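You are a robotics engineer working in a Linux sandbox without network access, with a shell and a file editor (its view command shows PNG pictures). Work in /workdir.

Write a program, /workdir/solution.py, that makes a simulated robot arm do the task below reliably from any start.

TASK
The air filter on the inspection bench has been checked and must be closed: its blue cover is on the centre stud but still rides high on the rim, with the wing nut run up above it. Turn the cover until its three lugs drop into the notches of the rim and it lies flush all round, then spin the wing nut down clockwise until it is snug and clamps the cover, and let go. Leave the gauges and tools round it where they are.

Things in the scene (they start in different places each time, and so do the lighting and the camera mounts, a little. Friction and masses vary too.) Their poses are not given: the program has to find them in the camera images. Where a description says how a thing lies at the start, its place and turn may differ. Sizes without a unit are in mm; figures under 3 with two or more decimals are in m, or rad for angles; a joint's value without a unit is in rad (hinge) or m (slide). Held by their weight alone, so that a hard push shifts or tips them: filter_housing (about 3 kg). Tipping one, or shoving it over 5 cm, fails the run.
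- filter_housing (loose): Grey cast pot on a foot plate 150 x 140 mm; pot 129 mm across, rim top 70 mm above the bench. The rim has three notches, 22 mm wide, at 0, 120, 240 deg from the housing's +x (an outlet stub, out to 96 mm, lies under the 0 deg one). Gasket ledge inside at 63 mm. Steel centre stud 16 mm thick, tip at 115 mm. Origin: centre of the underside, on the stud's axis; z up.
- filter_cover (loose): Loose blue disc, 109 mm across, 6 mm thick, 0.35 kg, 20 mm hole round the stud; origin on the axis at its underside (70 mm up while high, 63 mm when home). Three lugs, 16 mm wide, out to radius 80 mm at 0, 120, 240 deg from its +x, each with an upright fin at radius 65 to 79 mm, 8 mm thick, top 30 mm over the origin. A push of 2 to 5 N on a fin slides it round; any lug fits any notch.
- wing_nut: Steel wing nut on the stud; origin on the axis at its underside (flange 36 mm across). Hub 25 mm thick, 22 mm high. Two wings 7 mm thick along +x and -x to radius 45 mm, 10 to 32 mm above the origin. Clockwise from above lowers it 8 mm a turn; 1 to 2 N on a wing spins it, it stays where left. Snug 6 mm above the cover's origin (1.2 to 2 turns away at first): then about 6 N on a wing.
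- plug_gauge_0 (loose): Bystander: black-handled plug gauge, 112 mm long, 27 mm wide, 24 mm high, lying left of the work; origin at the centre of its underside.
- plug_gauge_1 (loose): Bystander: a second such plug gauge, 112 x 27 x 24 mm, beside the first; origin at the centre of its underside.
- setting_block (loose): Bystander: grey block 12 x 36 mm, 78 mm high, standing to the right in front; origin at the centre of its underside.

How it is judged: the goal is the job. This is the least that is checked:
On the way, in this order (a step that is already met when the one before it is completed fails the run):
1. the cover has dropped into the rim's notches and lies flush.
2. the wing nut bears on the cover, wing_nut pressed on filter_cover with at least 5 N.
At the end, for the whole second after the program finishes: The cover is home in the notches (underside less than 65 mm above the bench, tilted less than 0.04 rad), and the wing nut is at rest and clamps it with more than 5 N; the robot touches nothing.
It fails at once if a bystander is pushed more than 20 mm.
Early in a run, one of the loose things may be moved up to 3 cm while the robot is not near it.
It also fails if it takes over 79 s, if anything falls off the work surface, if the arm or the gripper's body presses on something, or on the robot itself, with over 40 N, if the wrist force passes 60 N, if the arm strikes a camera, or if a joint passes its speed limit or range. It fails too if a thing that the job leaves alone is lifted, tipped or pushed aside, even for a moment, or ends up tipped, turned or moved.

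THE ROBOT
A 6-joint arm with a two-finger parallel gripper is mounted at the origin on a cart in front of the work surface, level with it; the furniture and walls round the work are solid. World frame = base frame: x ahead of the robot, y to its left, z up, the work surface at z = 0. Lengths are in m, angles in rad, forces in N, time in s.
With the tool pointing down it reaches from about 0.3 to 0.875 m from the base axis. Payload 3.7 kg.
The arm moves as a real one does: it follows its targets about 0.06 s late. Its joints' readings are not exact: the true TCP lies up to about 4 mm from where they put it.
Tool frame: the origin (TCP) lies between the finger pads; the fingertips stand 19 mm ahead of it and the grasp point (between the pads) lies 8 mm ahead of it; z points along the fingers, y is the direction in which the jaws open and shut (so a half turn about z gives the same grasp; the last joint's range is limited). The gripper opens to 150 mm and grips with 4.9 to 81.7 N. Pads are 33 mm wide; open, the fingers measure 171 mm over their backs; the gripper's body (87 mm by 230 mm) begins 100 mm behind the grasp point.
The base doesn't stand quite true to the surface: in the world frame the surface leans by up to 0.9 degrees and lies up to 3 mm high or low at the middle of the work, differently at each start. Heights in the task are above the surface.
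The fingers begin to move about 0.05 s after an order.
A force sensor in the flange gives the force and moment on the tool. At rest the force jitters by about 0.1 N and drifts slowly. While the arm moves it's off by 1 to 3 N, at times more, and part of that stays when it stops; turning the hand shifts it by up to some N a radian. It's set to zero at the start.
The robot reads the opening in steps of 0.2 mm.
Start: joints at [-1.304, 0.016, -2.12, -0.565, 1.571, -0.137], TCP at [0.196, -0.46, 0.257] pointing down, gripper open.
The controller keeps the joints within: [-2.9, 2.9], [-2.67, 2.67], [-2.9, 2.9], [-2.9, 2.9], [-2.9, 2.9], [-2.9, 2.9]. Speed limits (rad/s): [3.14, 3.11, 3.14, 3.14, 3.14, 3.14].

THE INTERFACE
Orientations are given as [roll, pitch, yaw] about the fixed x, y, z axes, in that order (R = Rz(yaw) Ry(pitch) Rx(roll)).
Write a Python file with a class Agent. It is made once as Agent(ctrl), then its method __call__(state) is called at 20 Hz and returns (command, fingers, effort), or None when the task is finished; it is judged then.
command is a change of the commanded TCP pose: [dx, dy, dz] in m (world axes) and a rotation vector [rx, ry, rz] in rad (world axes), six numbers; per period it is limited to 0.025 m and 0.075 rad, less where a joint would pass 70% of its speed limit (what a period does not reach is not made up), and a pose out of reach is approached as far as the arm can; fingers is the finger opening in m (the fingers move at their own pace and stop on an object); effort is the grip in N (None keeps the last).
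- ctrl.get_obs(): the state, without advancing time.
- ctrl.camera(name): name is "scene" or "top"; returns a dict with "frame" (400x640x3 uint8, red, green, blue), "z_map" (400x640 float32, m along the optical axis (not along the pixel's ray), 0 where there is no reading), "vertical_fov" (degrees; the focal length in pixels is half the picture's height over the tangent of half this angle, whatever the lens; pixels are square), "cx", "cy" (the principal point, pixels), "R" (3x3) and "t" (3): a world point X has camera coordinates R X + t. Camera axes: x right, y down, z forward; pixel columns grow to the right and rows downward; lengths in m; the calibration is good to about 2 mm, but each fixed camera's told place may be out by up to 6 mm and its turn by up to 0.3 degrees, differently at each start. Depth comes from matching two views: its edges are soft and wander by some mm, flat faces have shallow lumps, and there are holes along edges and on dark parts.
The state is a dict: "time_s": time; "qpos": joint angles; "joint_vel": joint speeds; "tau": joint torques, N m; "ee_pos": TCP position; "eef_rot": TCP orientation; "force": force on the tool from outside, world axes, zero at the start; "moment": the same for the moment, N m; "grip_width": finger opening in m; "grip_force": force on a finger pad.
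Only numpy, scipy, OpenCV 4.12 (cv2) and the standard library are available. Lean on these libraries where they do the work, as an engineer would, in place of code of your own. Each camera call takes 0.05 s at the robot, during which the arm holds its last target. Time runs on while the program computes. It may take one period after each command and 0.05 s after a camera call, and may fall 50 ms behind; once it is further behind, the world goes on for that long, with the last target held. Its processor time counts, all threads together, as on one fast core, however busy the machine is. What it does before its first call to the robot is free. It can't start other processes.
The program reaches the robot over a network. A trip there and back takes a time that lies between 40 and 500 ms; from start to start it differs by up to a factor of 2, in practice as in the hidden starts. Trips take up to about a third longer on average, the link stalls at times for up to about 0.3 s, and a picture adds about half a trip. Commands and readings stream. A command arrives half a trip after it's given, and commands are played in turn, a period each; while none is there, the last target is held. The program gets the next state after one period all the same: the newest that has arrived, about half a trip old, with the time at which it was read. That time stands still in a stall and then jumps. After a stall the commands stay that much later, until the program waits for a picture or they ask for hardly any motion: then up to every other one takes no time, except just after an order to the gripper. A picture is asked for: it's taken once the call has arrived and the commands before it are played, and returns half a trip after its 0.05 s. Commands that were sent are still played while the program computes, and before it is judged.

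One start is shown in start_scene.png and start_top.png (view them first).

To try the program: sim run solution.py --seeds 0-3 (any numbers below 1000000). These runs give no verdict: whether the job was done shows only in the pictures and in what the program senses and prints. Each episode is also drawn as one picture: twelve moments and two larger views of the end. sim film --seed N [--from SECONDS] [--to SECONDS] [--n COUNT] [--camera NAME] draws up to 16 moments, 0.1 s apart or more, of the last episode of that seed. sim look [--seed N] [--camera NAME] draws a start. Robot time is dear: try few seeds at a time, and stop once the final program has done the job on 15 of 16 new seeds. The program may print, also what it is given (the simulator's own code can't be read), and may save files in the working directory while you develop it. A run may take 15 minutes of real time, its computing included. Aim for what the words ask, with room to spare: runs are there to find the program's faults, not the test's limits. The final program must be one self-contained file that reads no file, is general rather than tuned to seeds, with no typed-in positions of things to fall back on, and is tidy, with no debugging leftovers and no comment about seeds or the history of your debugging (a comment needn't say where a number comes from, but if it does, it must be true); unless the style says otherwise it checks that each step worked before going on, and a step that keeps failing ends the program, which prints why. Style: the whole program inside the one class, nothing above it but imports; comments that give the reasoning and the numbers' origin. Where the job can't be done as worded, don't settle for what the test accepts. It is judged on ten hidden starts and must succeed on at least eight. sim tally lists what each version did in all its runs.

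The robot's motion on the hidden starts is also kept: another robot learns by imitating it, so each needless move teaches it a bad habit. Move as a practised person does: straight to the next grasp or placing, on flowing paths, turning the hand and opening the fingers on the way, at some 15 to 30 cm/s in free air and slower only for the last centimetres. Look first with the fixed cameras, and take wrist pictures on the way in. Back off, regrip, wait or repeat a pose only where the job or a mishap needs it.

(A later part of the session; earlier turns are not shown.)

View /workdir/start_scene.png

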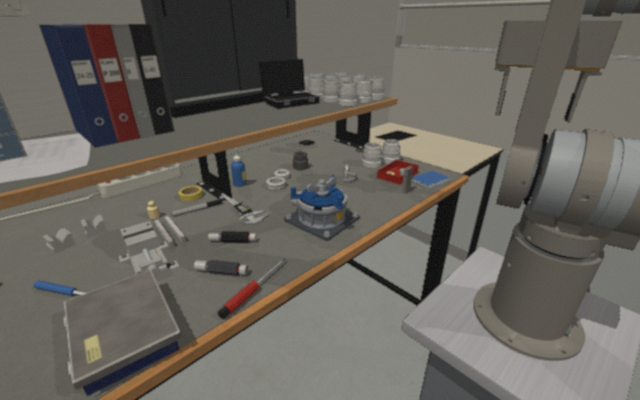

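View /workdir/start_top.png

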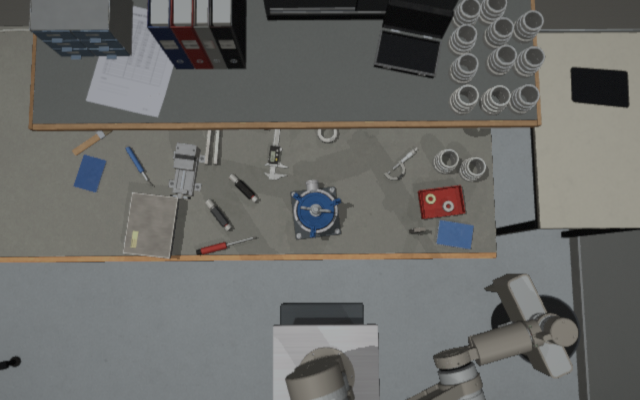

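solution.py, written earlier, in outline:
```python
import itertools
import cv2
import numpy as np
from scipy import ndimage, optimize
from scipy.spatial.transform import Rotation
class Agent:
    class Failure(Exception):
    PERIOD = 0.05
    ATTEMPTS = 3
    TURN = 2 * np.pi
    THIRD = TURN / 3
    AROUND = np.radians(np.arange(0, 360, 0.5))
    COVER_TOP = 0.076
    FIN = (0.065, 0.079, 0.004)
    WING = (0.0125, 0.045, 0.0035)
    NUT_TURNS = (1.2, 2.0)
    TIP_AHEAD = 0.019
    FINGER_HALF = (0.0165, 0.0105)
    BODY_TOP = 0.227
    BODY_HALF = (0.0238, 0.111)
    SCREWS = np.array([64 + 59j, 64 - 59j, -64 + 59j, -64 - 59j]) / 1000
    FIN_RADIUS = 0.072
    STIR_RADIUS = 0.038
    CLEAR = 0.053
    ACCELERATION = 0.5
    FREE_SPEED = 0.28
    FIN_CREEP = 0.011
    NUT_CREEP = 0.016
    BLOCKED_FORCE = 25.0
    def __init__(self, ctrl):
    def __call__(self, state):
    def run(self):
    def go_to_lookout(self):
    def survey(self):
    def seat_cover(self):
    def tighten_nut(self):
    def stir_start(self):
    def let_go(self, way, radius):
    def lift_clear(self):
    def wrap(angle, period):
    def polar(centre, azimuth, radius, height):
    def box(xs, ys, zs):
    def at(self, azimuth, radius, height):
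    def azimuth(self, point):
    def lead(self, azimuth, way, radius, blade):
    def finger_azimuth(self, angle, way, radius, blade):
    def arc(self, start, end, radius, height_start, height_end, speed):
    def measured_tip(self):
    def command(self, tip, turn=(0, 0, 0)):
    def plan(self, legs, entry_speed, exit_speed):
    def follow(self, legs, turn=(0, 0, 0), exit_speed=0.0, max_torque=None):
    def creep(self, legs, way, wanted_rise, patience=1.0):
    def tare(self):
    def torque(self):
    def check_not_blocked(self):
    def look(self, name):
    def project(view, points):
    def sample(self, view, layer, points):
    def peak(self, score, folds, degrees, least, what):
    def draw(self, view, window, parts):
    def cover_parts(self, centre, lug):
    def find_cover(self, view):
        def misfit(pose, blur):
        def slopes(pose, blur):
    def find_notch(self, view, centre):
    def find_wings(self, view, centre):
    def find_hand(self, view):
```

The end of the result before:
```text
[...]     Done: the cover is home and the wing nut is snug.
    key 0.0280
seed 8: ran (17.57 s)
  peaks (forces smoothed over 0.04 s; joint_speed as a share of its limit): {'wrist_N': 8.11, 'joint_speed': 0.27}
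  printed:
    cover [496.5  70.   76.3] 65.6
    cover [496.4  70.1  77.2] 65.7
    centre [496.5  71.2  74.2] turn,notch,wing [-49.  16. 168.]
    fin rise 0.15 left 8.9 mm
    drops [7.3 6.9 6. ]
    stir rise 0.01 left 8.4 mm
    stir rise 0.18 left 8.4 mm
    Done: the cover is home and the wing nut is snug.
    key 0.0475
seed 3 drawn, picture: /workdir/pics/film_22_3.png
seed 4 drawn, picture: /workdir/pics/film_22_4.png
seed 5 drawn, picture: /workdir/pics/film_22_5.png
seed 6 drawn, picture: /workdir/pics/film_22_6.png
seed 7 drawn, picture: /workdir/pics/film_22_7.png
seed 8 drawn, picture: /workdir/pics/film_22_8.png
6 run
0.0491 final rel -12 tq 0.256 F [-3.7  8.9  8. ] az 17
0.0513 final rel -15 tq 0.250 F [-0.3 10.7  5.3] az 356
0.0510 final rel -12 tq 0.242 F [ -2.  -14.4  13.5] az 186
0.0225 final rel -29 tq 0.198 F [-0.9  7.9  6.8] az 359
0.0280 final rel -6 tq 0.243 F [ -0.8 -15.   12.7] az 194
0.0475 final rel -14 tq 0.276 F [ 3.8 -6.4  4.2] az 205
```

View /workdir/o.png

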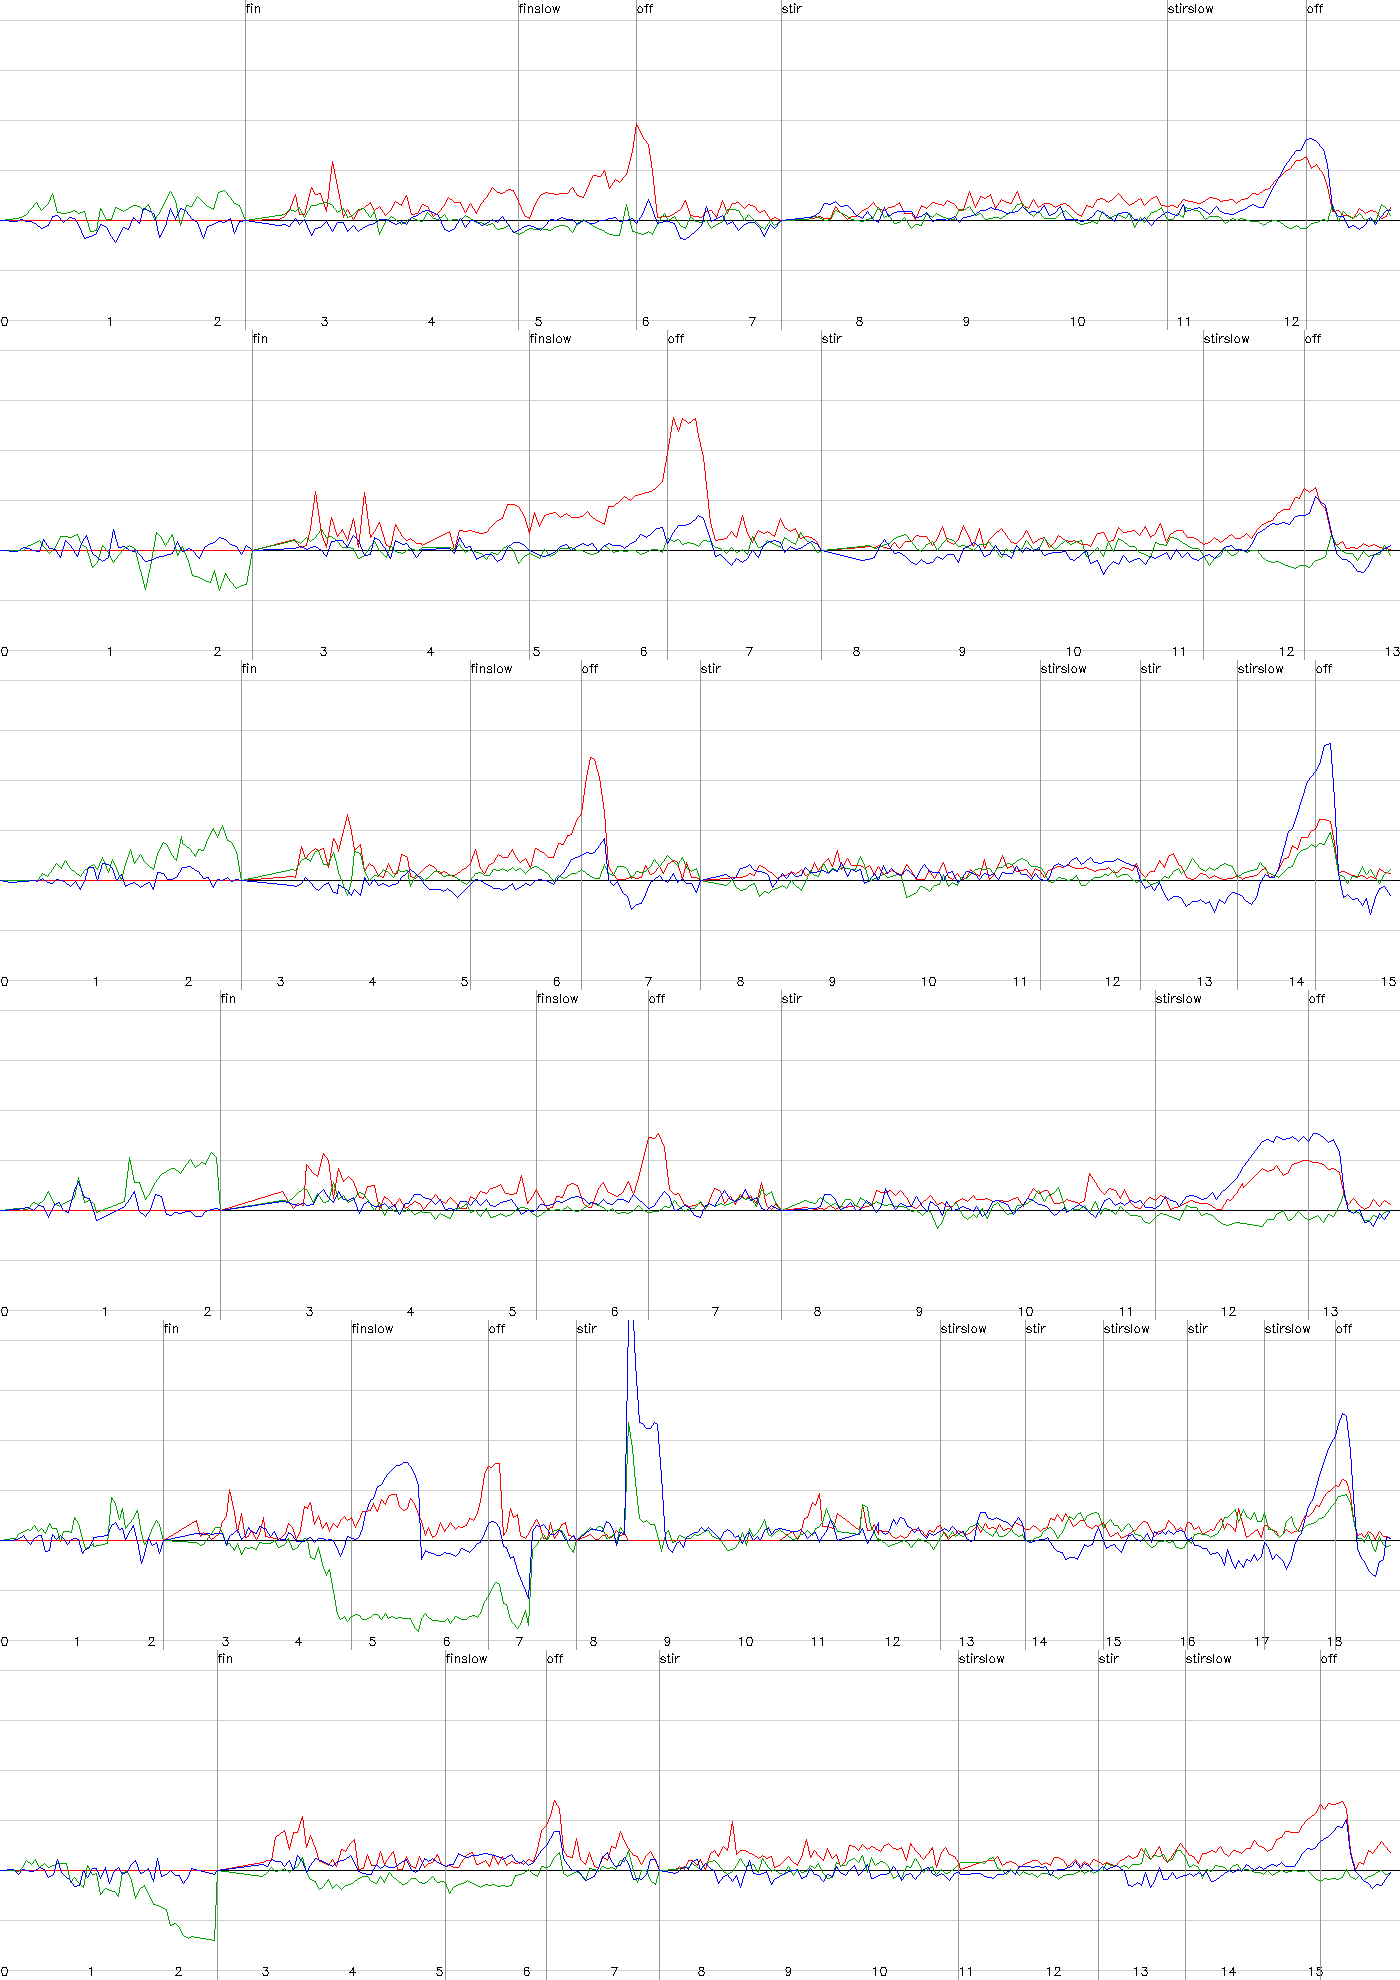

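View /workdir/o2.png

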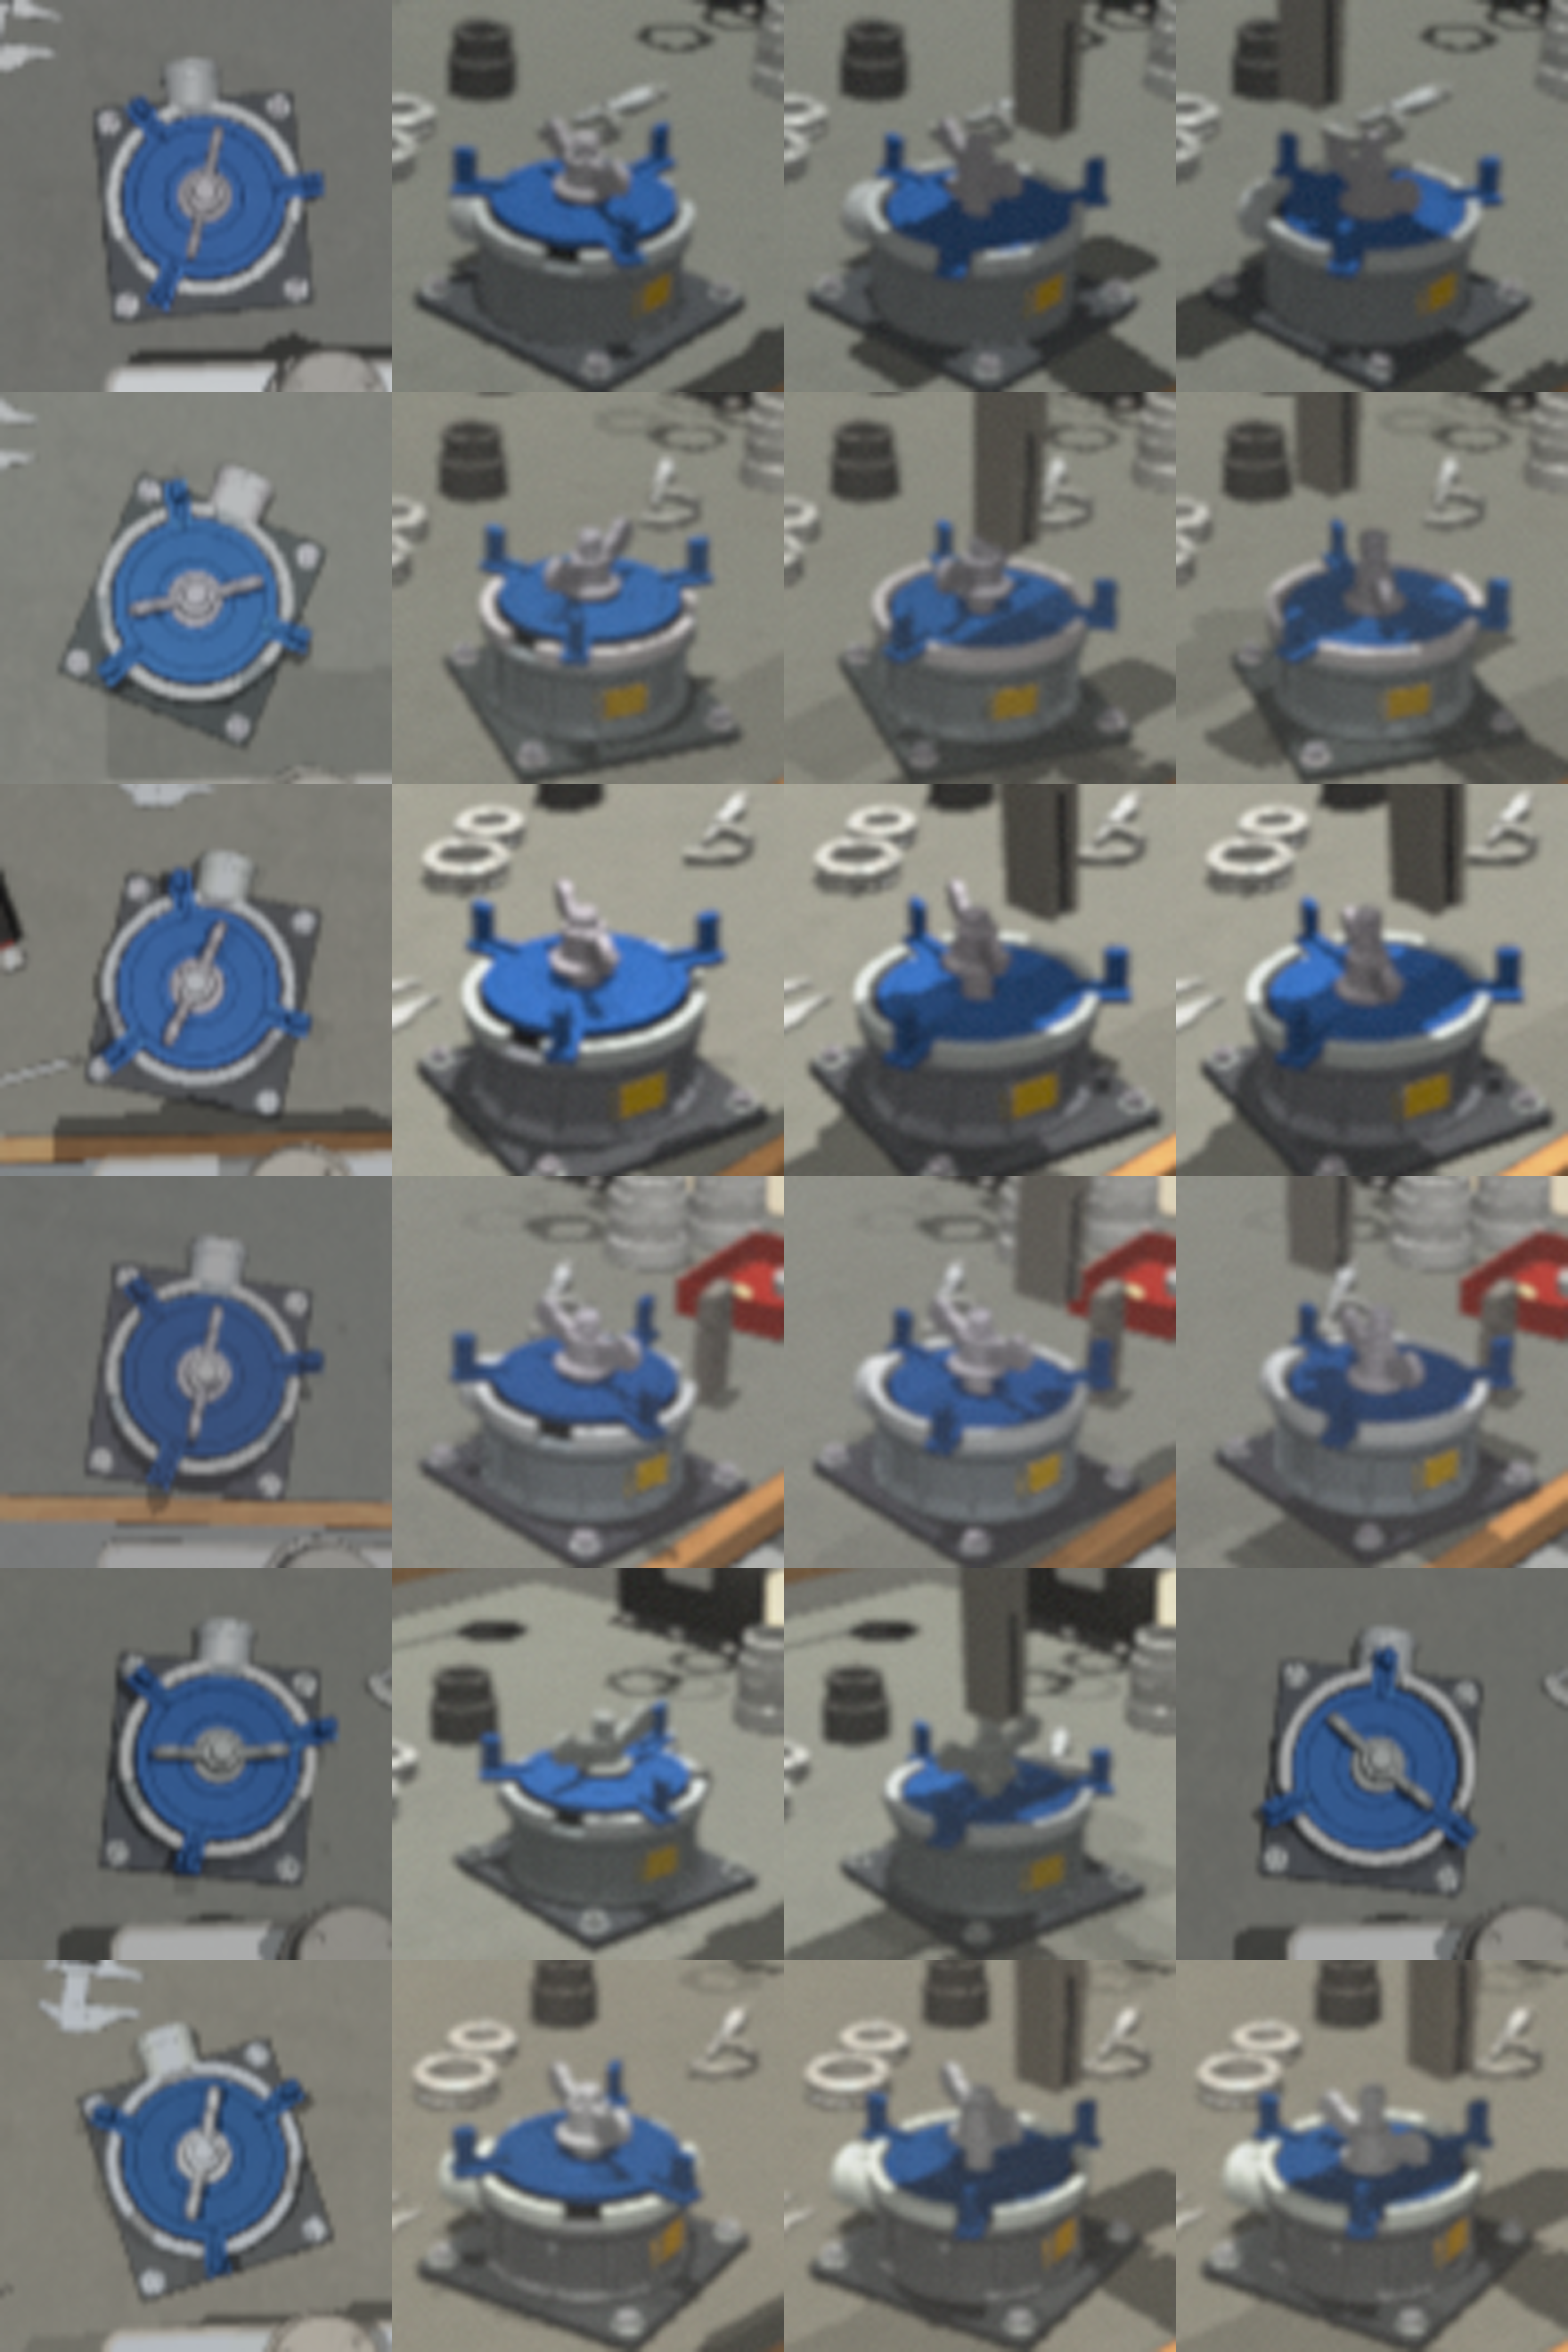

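```bash
cd /workdir; sim film --seed 7 --from 2.4 --to 8.4 --n 16 --camera scene; cat > t5.py <<'E'
import pickle,glob,numpy as np,cv2,sys
from solution import Agent
class C:
    def camera(s,n): return s.p
c=C(); a=Agent(c); np.set_printoptions(precision=1,suppress=True); ims=[]
D=pickle.load(open(f'data/run_{sys.argv[1]}.pkl','rb'))
for n,p,tip in D['pics'][1:]:
    if n!='top': continue
    c.p=p; v=a.look(''); a.tip=tip; h=a.find_hand(v); cc,l=a.find_cover(v); print('off',(h-tip)*1e3,cc*1e3,np.degrees([l,a.find_notch(v,cc),a.find_wings(v,cc)]))
    ims.append(p['frame'][120:360,240:480,::-1])
cen=np.array([.5423,-.0662,.0789])
for l in D['log'][50:165:3]:
    P=l['ee_pos']-cen-[0,0,.019]; print(l['time_s'],l['tag'],'az %.0f r %.1f h %.1f'%(np.degrees(np.arctan2(P[1],P[0]))%360,np.hypot(*P[:2])*1e3,P[2]*1e3),l['force'],(l['moment']).round(2).tolist())
cv2.imwrite('o.png',cv2.resize(np.hstack(ims),None,fx=3.5,fy=3.5,interpolation=cv2.INTER_CUBIC))
E
python t5.py 0.0280
```

View /workdir/o.png

```text
picture: /workdir/pics/part_0_7.png
off [1.5 1.4 5.1] [543.7 -64.8  84. ] [ 43.7 353.2  90. ]
off [1.8 1.7 4.9] [537.6 -52.5  78.6] [112.9 352.8  47. ]
3.025 fin az 192 r 139.2 h 60.9 [-4.4  0.9  0.2] [0.01, 0.13, 0.05]
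3.175 fin az 191 r 112.5 h 54.5 [-2.5  0.7  0.2] [0.04, 0.05, 0.05]
3.325 fin az 188 r 86.7 h 47.8 [-3.1  1.6 -0. ] [0.07, -0.01, 0.04]
3.475 fin az 186 r 73.4 h 44.1 [-2.9  1.8  0.2] [0.05, 0.0, 0.06]
3.6083 fin az 186 r 70.4 h 37.6 [-3.5  1.7  0.6] [0.06, 0.03, 0.04]
3.775 fin az 186 r 71.8 h 19.8 [-3.   1.4 -0.5] [0.04, 0.07, 0.04]
3.9167 fin az 183 r 72.6 h 11.7 [-3.6  0.3  0.2] [0.0, 0.07, 0.02]
4.075 fin az 176 r 71.7 h 12.1 [-3.4  0.8 -0.7] [-0.09, 0.08, 0.03]
4.2167 fin az 169 r 71.8 h 12.5 [-2.  -1.3 -0.2] [-0.28, -0.27, 0.01]
4.375 fin az 162 r 71.5 h 13.4 [-1.6 -0.2 -0.3] [-0.32, -0.21, 0.01]
4.525 fin az 154 r 70.9 h 13.5 [ 0.3 -2.6 -0.5] [-0.97, -0.92, -0.04]
4.675 fin az 147 r 69.8 h 13.8 [ 1.6 -5.1 -1.2] [-1.51, -1.21, -0.07]
4.825 finslow az 140 r 69.7 h 13.8 [ 0.8 -5.2 -0.5] [-1.66, -1.03, -0.09]
4.9583 finslow az 138 r 69.6 h 13.7 [ 0.4 -6.3  2.1] [-1.76, -0.87, -0.08]
5.125 finslow az 137 r 69.3 h 13.4 [-0.1 -5.9  4.9] [-1.74, -0.78, -0.07]
5.275 finslow az 136 r 69.1 h 13.2 [-0.5 -6.8  6.1] [-1.82, -0.74, -0.06]
5.425 finslow az 134 r 68.9 h 12.9 [-0.6 -6.6  7. ] [-1.89, -0.74, -0.08]
5.5667 finslow az 133 r 68.7 h 12.6 [-0.9 -7.   6.8] [-2.02, -0.68, -0.07]
5.725 finslow az 132 r 69.0 h 11.6 [-0.1 -6.1 -2.4] [-1.79, -0.81, -0.07]
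5.8667 finslow az 131 r 69.9 h 10.2 [ 0.6 -5.6 -1.8] [-1.73, -0.81, -0.06]
6.025 finslow az 130 r 69.9 h 9.7 [ 0.3 -5.9 -1.7] [-1.77, -0.77, -0.06]
6.175 finslow az 128 r 69.9 h 9.2 [-0.2 -5.7 -2.1] [-1.81, -0.72, -0.06]
6.325 finslow az 127 r 69.8 h 8.8 [-0.4 -6.1 -1.6] [-1.83, -0.67, -0.06]
6.475 finslow az 126 r 69.9 h 8.2 [-1.2 -6.4 -0.9] [-1.87, -0.48, -0.06]
6.625 off az 125 r 70.3 h 7.4 [-4.3 -6.1  1.2] [-1.68, 0.3, -0.02]
6.775 off az 124 r 70.7 h 6.8 [-4.8 -4.8  0.7] [-1.47, 0.44, 0.01]
6.925 off az 128 r 71.1 h 6.8 [ 1.7 -4.4 -2.3] [-1.35, -1.12, -0.06]
7.0667 off az 131 r 71.3 h 11.7 [ 0.8 -6.  -4.3] [-1.76, -0.96, -0.07]
7.225 off az 131 r 72.9 h 29.7 [-3.4  0.4  0.4] [-0.03, 0.05, 0.04]
7.375 off az 130 r 71.8 h 51.5 [-3.8  2.   1.1] [0.06, 0.09, 0.04]
7.525 off az 130 r 69.2 h 57.9 [-4.   2.4  0. ] [0.13, 0.13, 0.05]
7.675 off az 132 r 55.5 h 55.8 [-2.7  2.9 -0.4] [0.09, 0.07, 0.05]
7.825 stir az 136 r 40.6 h 52.8 [-2.6  1.6 -0.8] [0.01, 0.02, 0.03]
8.125 stir az 138 r 37.5 h 52.5 [-3.8  2.2  0.2] [0.06, 0.11, 0.04]
8.275 stir az 136 r 36.8 h 47.0 [-3.   1.4  0.8] [0.07, 0.06, 0.05]
8.4167 stir az 137 r 37.9 h 31.3 [-3.5  2.5 -0.1] [0.07, 0.06, 0.05]
8.575 stir az 132 r 37.2 h 22.8 [-11.7   4.9  23.7] [0.72, 1.76, -0.0]
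8.725 stir az 124 r 36.3 h 22.8 [-6.8  0.4 10.7] [-0.33, 0.78, -0.02]
8.875 stir az 124 r 36.3 h 22.8 [-6.8  0.3 10.9] [-0.34, 0.76, -0.03]
```

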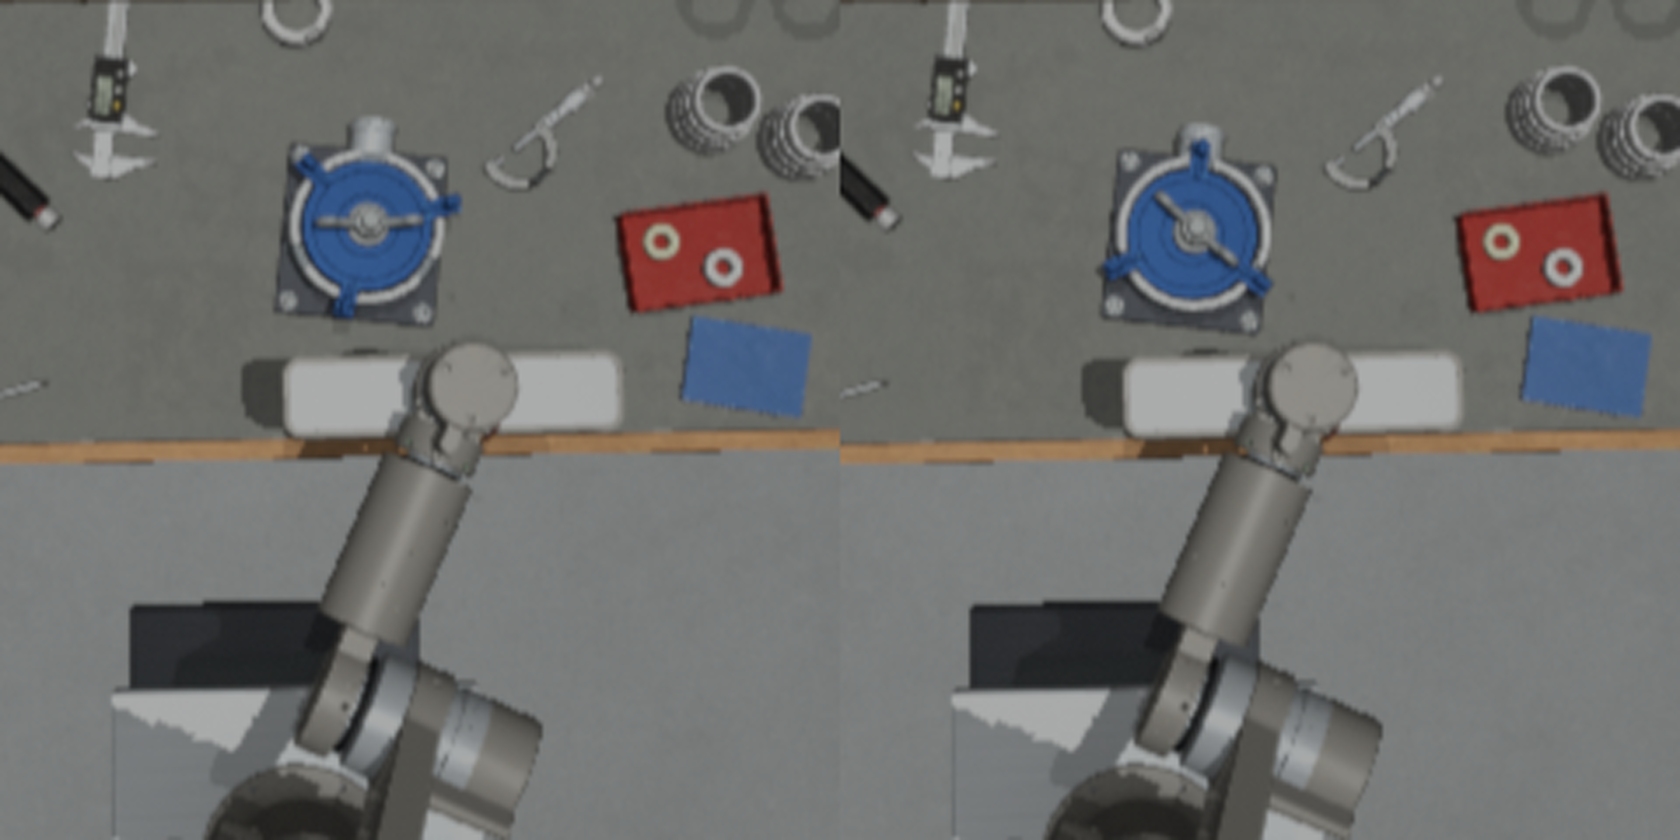

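```bash
cd /workdir; cat > t6.py <<'E'
import pickle,glob,numpy as np,cv2
from solution import Agent
class C:
    def camera(s,n): return s.p
c=C(); a=Agent(c); np.set_printoptions(precision=1,suppress=True); ims=[]
def H(p,cen,notch,r0,pc):
    c.p=p; v=a.look(''); m=cv2.erode(v['is_blue'].astype('u1'),np.ones((3,3)))>0
    P=v['xyz'][m]-cen; r=np.hypot(P[:,0],P[:,1]); P=P[(r<.052)&(r>r0)&(abs(P[:,2])<.025)]
    k=np.round((np.arctan2(P[:,1],P[:,0])-notch)/a.THIRD).astype(int)%3
    return np.array([np.percentile(P[k==i,2],pc)*1e3 if (k==i).any() else np.nan for i in range(3)]),np.bincount(k,minlength=3)
for f in sorted(glob.glob('data/run_*')):
    D=pickle.load(open(f,'rb')); S=[p for n,p,_ in D['pics'] if n=='scene']; out=[]
    for r0,pc in((.022,35),(.03,35),(.03,20)):
        h=[H(p,D['centre'],D['notch'],r0,pc) for p in S[:2]]; out+=[h[0][0]-h[1][0]]
    c.p=D['pics'][1][1]; v=a.look(''); P=v['xyz'][v['valid']]-D['centre']
    m=(P[:,0]>.08)&(abs(P[:,1])<.2)&(P[:,2]>.08)
    print(f,*out,h[0][1],h[1][1],'shelf',(np.percentile(P[m,0],[.2,1])+D['centre'][0])*1e3,(np.median(P[m,2])+D['centre'][2])*1e3)
    ims.append(np.hstack([cv2.absdiff(D['pics'][0][1]['frame'],D['pics'][1][1]['frame'])[110:290,120:520],cv2.absdiff(S[0]['frame'],S[-1]['frame'])[130:310,100:500]]))
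cv2.imwrite('o.png',np.clip(np.vstack(ims).astype(int)*3,0,255).astype('u1'))
E
python t6.py
```

View /workdir/o.png

```text
data/run_0.0225.pkl [7.7 7.3 8.1] [7.7 7.8 8. ] [7.6 7.8 7.7] [ 53 116  29] [56 65 57] shelf [714.2 718.5] 203.62712442874908
data/run_0.0280.pkl [6.3 6.7 8.2] [6.  7.3 8.4] [6.2 7.2 8. ] [16 46 50] [16 38 61] shelf [712.9 715.2] 211.30222082138062
data/run_0.0475.pkl [7.3 6.9 6. ] [7.2 6.9 5.8] [7.3 7.  5.9] [ 74 108  37] [89 29 36] shelf [713.3 716.3] 198.17431271076202
data/run_0.0491.pkl [4.4 8.6 7.6] [4.4 8.6 7.2] [4.5 8.3 7.2] [ 68 104  64] [67 54 62] shelf [712.7 715.6] 198.7437605857849
data/run_0.0494.pkl [7.5 6.9 6.1] [7.5 6.9 5.9] [7.5 6.6 6. ] [ 67 141  56] [85 74 68] shelf [713.4 715.8] 187.7424344420433
data/run_0.0510.pkl [5.6 6.8 6.3] [5.9 6.8 6. ] [5.8 7.1 6.1] [ 60 148 128] [ 65 115 121] shelf [716.2 718.8] 187.8785565495491
data/run_0.0513.pkl [9.1 8.1 6.3] [9.1 8.3 6.7] [8.9 8.3 7. ] [ 27 118 110] [20 86 80] shelf [710.9 714.1] 187.95915693044662
data/run_0.0557.pkl [6.4 7.9 7.1] [6.  7.2 7.2] [6.3 7.2 7. ] [ 9 73 54] [11 38 58] shelf [718.3 721.4] 195.5999657511711
data/run_0.0598.pkl [8.3 7.7 6.7] [8.4 7.5 6.7] [7.8 7.2 6.4] [ 14  91 100] [28 88 90] shelf [720.  722.7] 196.17535173892975
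```

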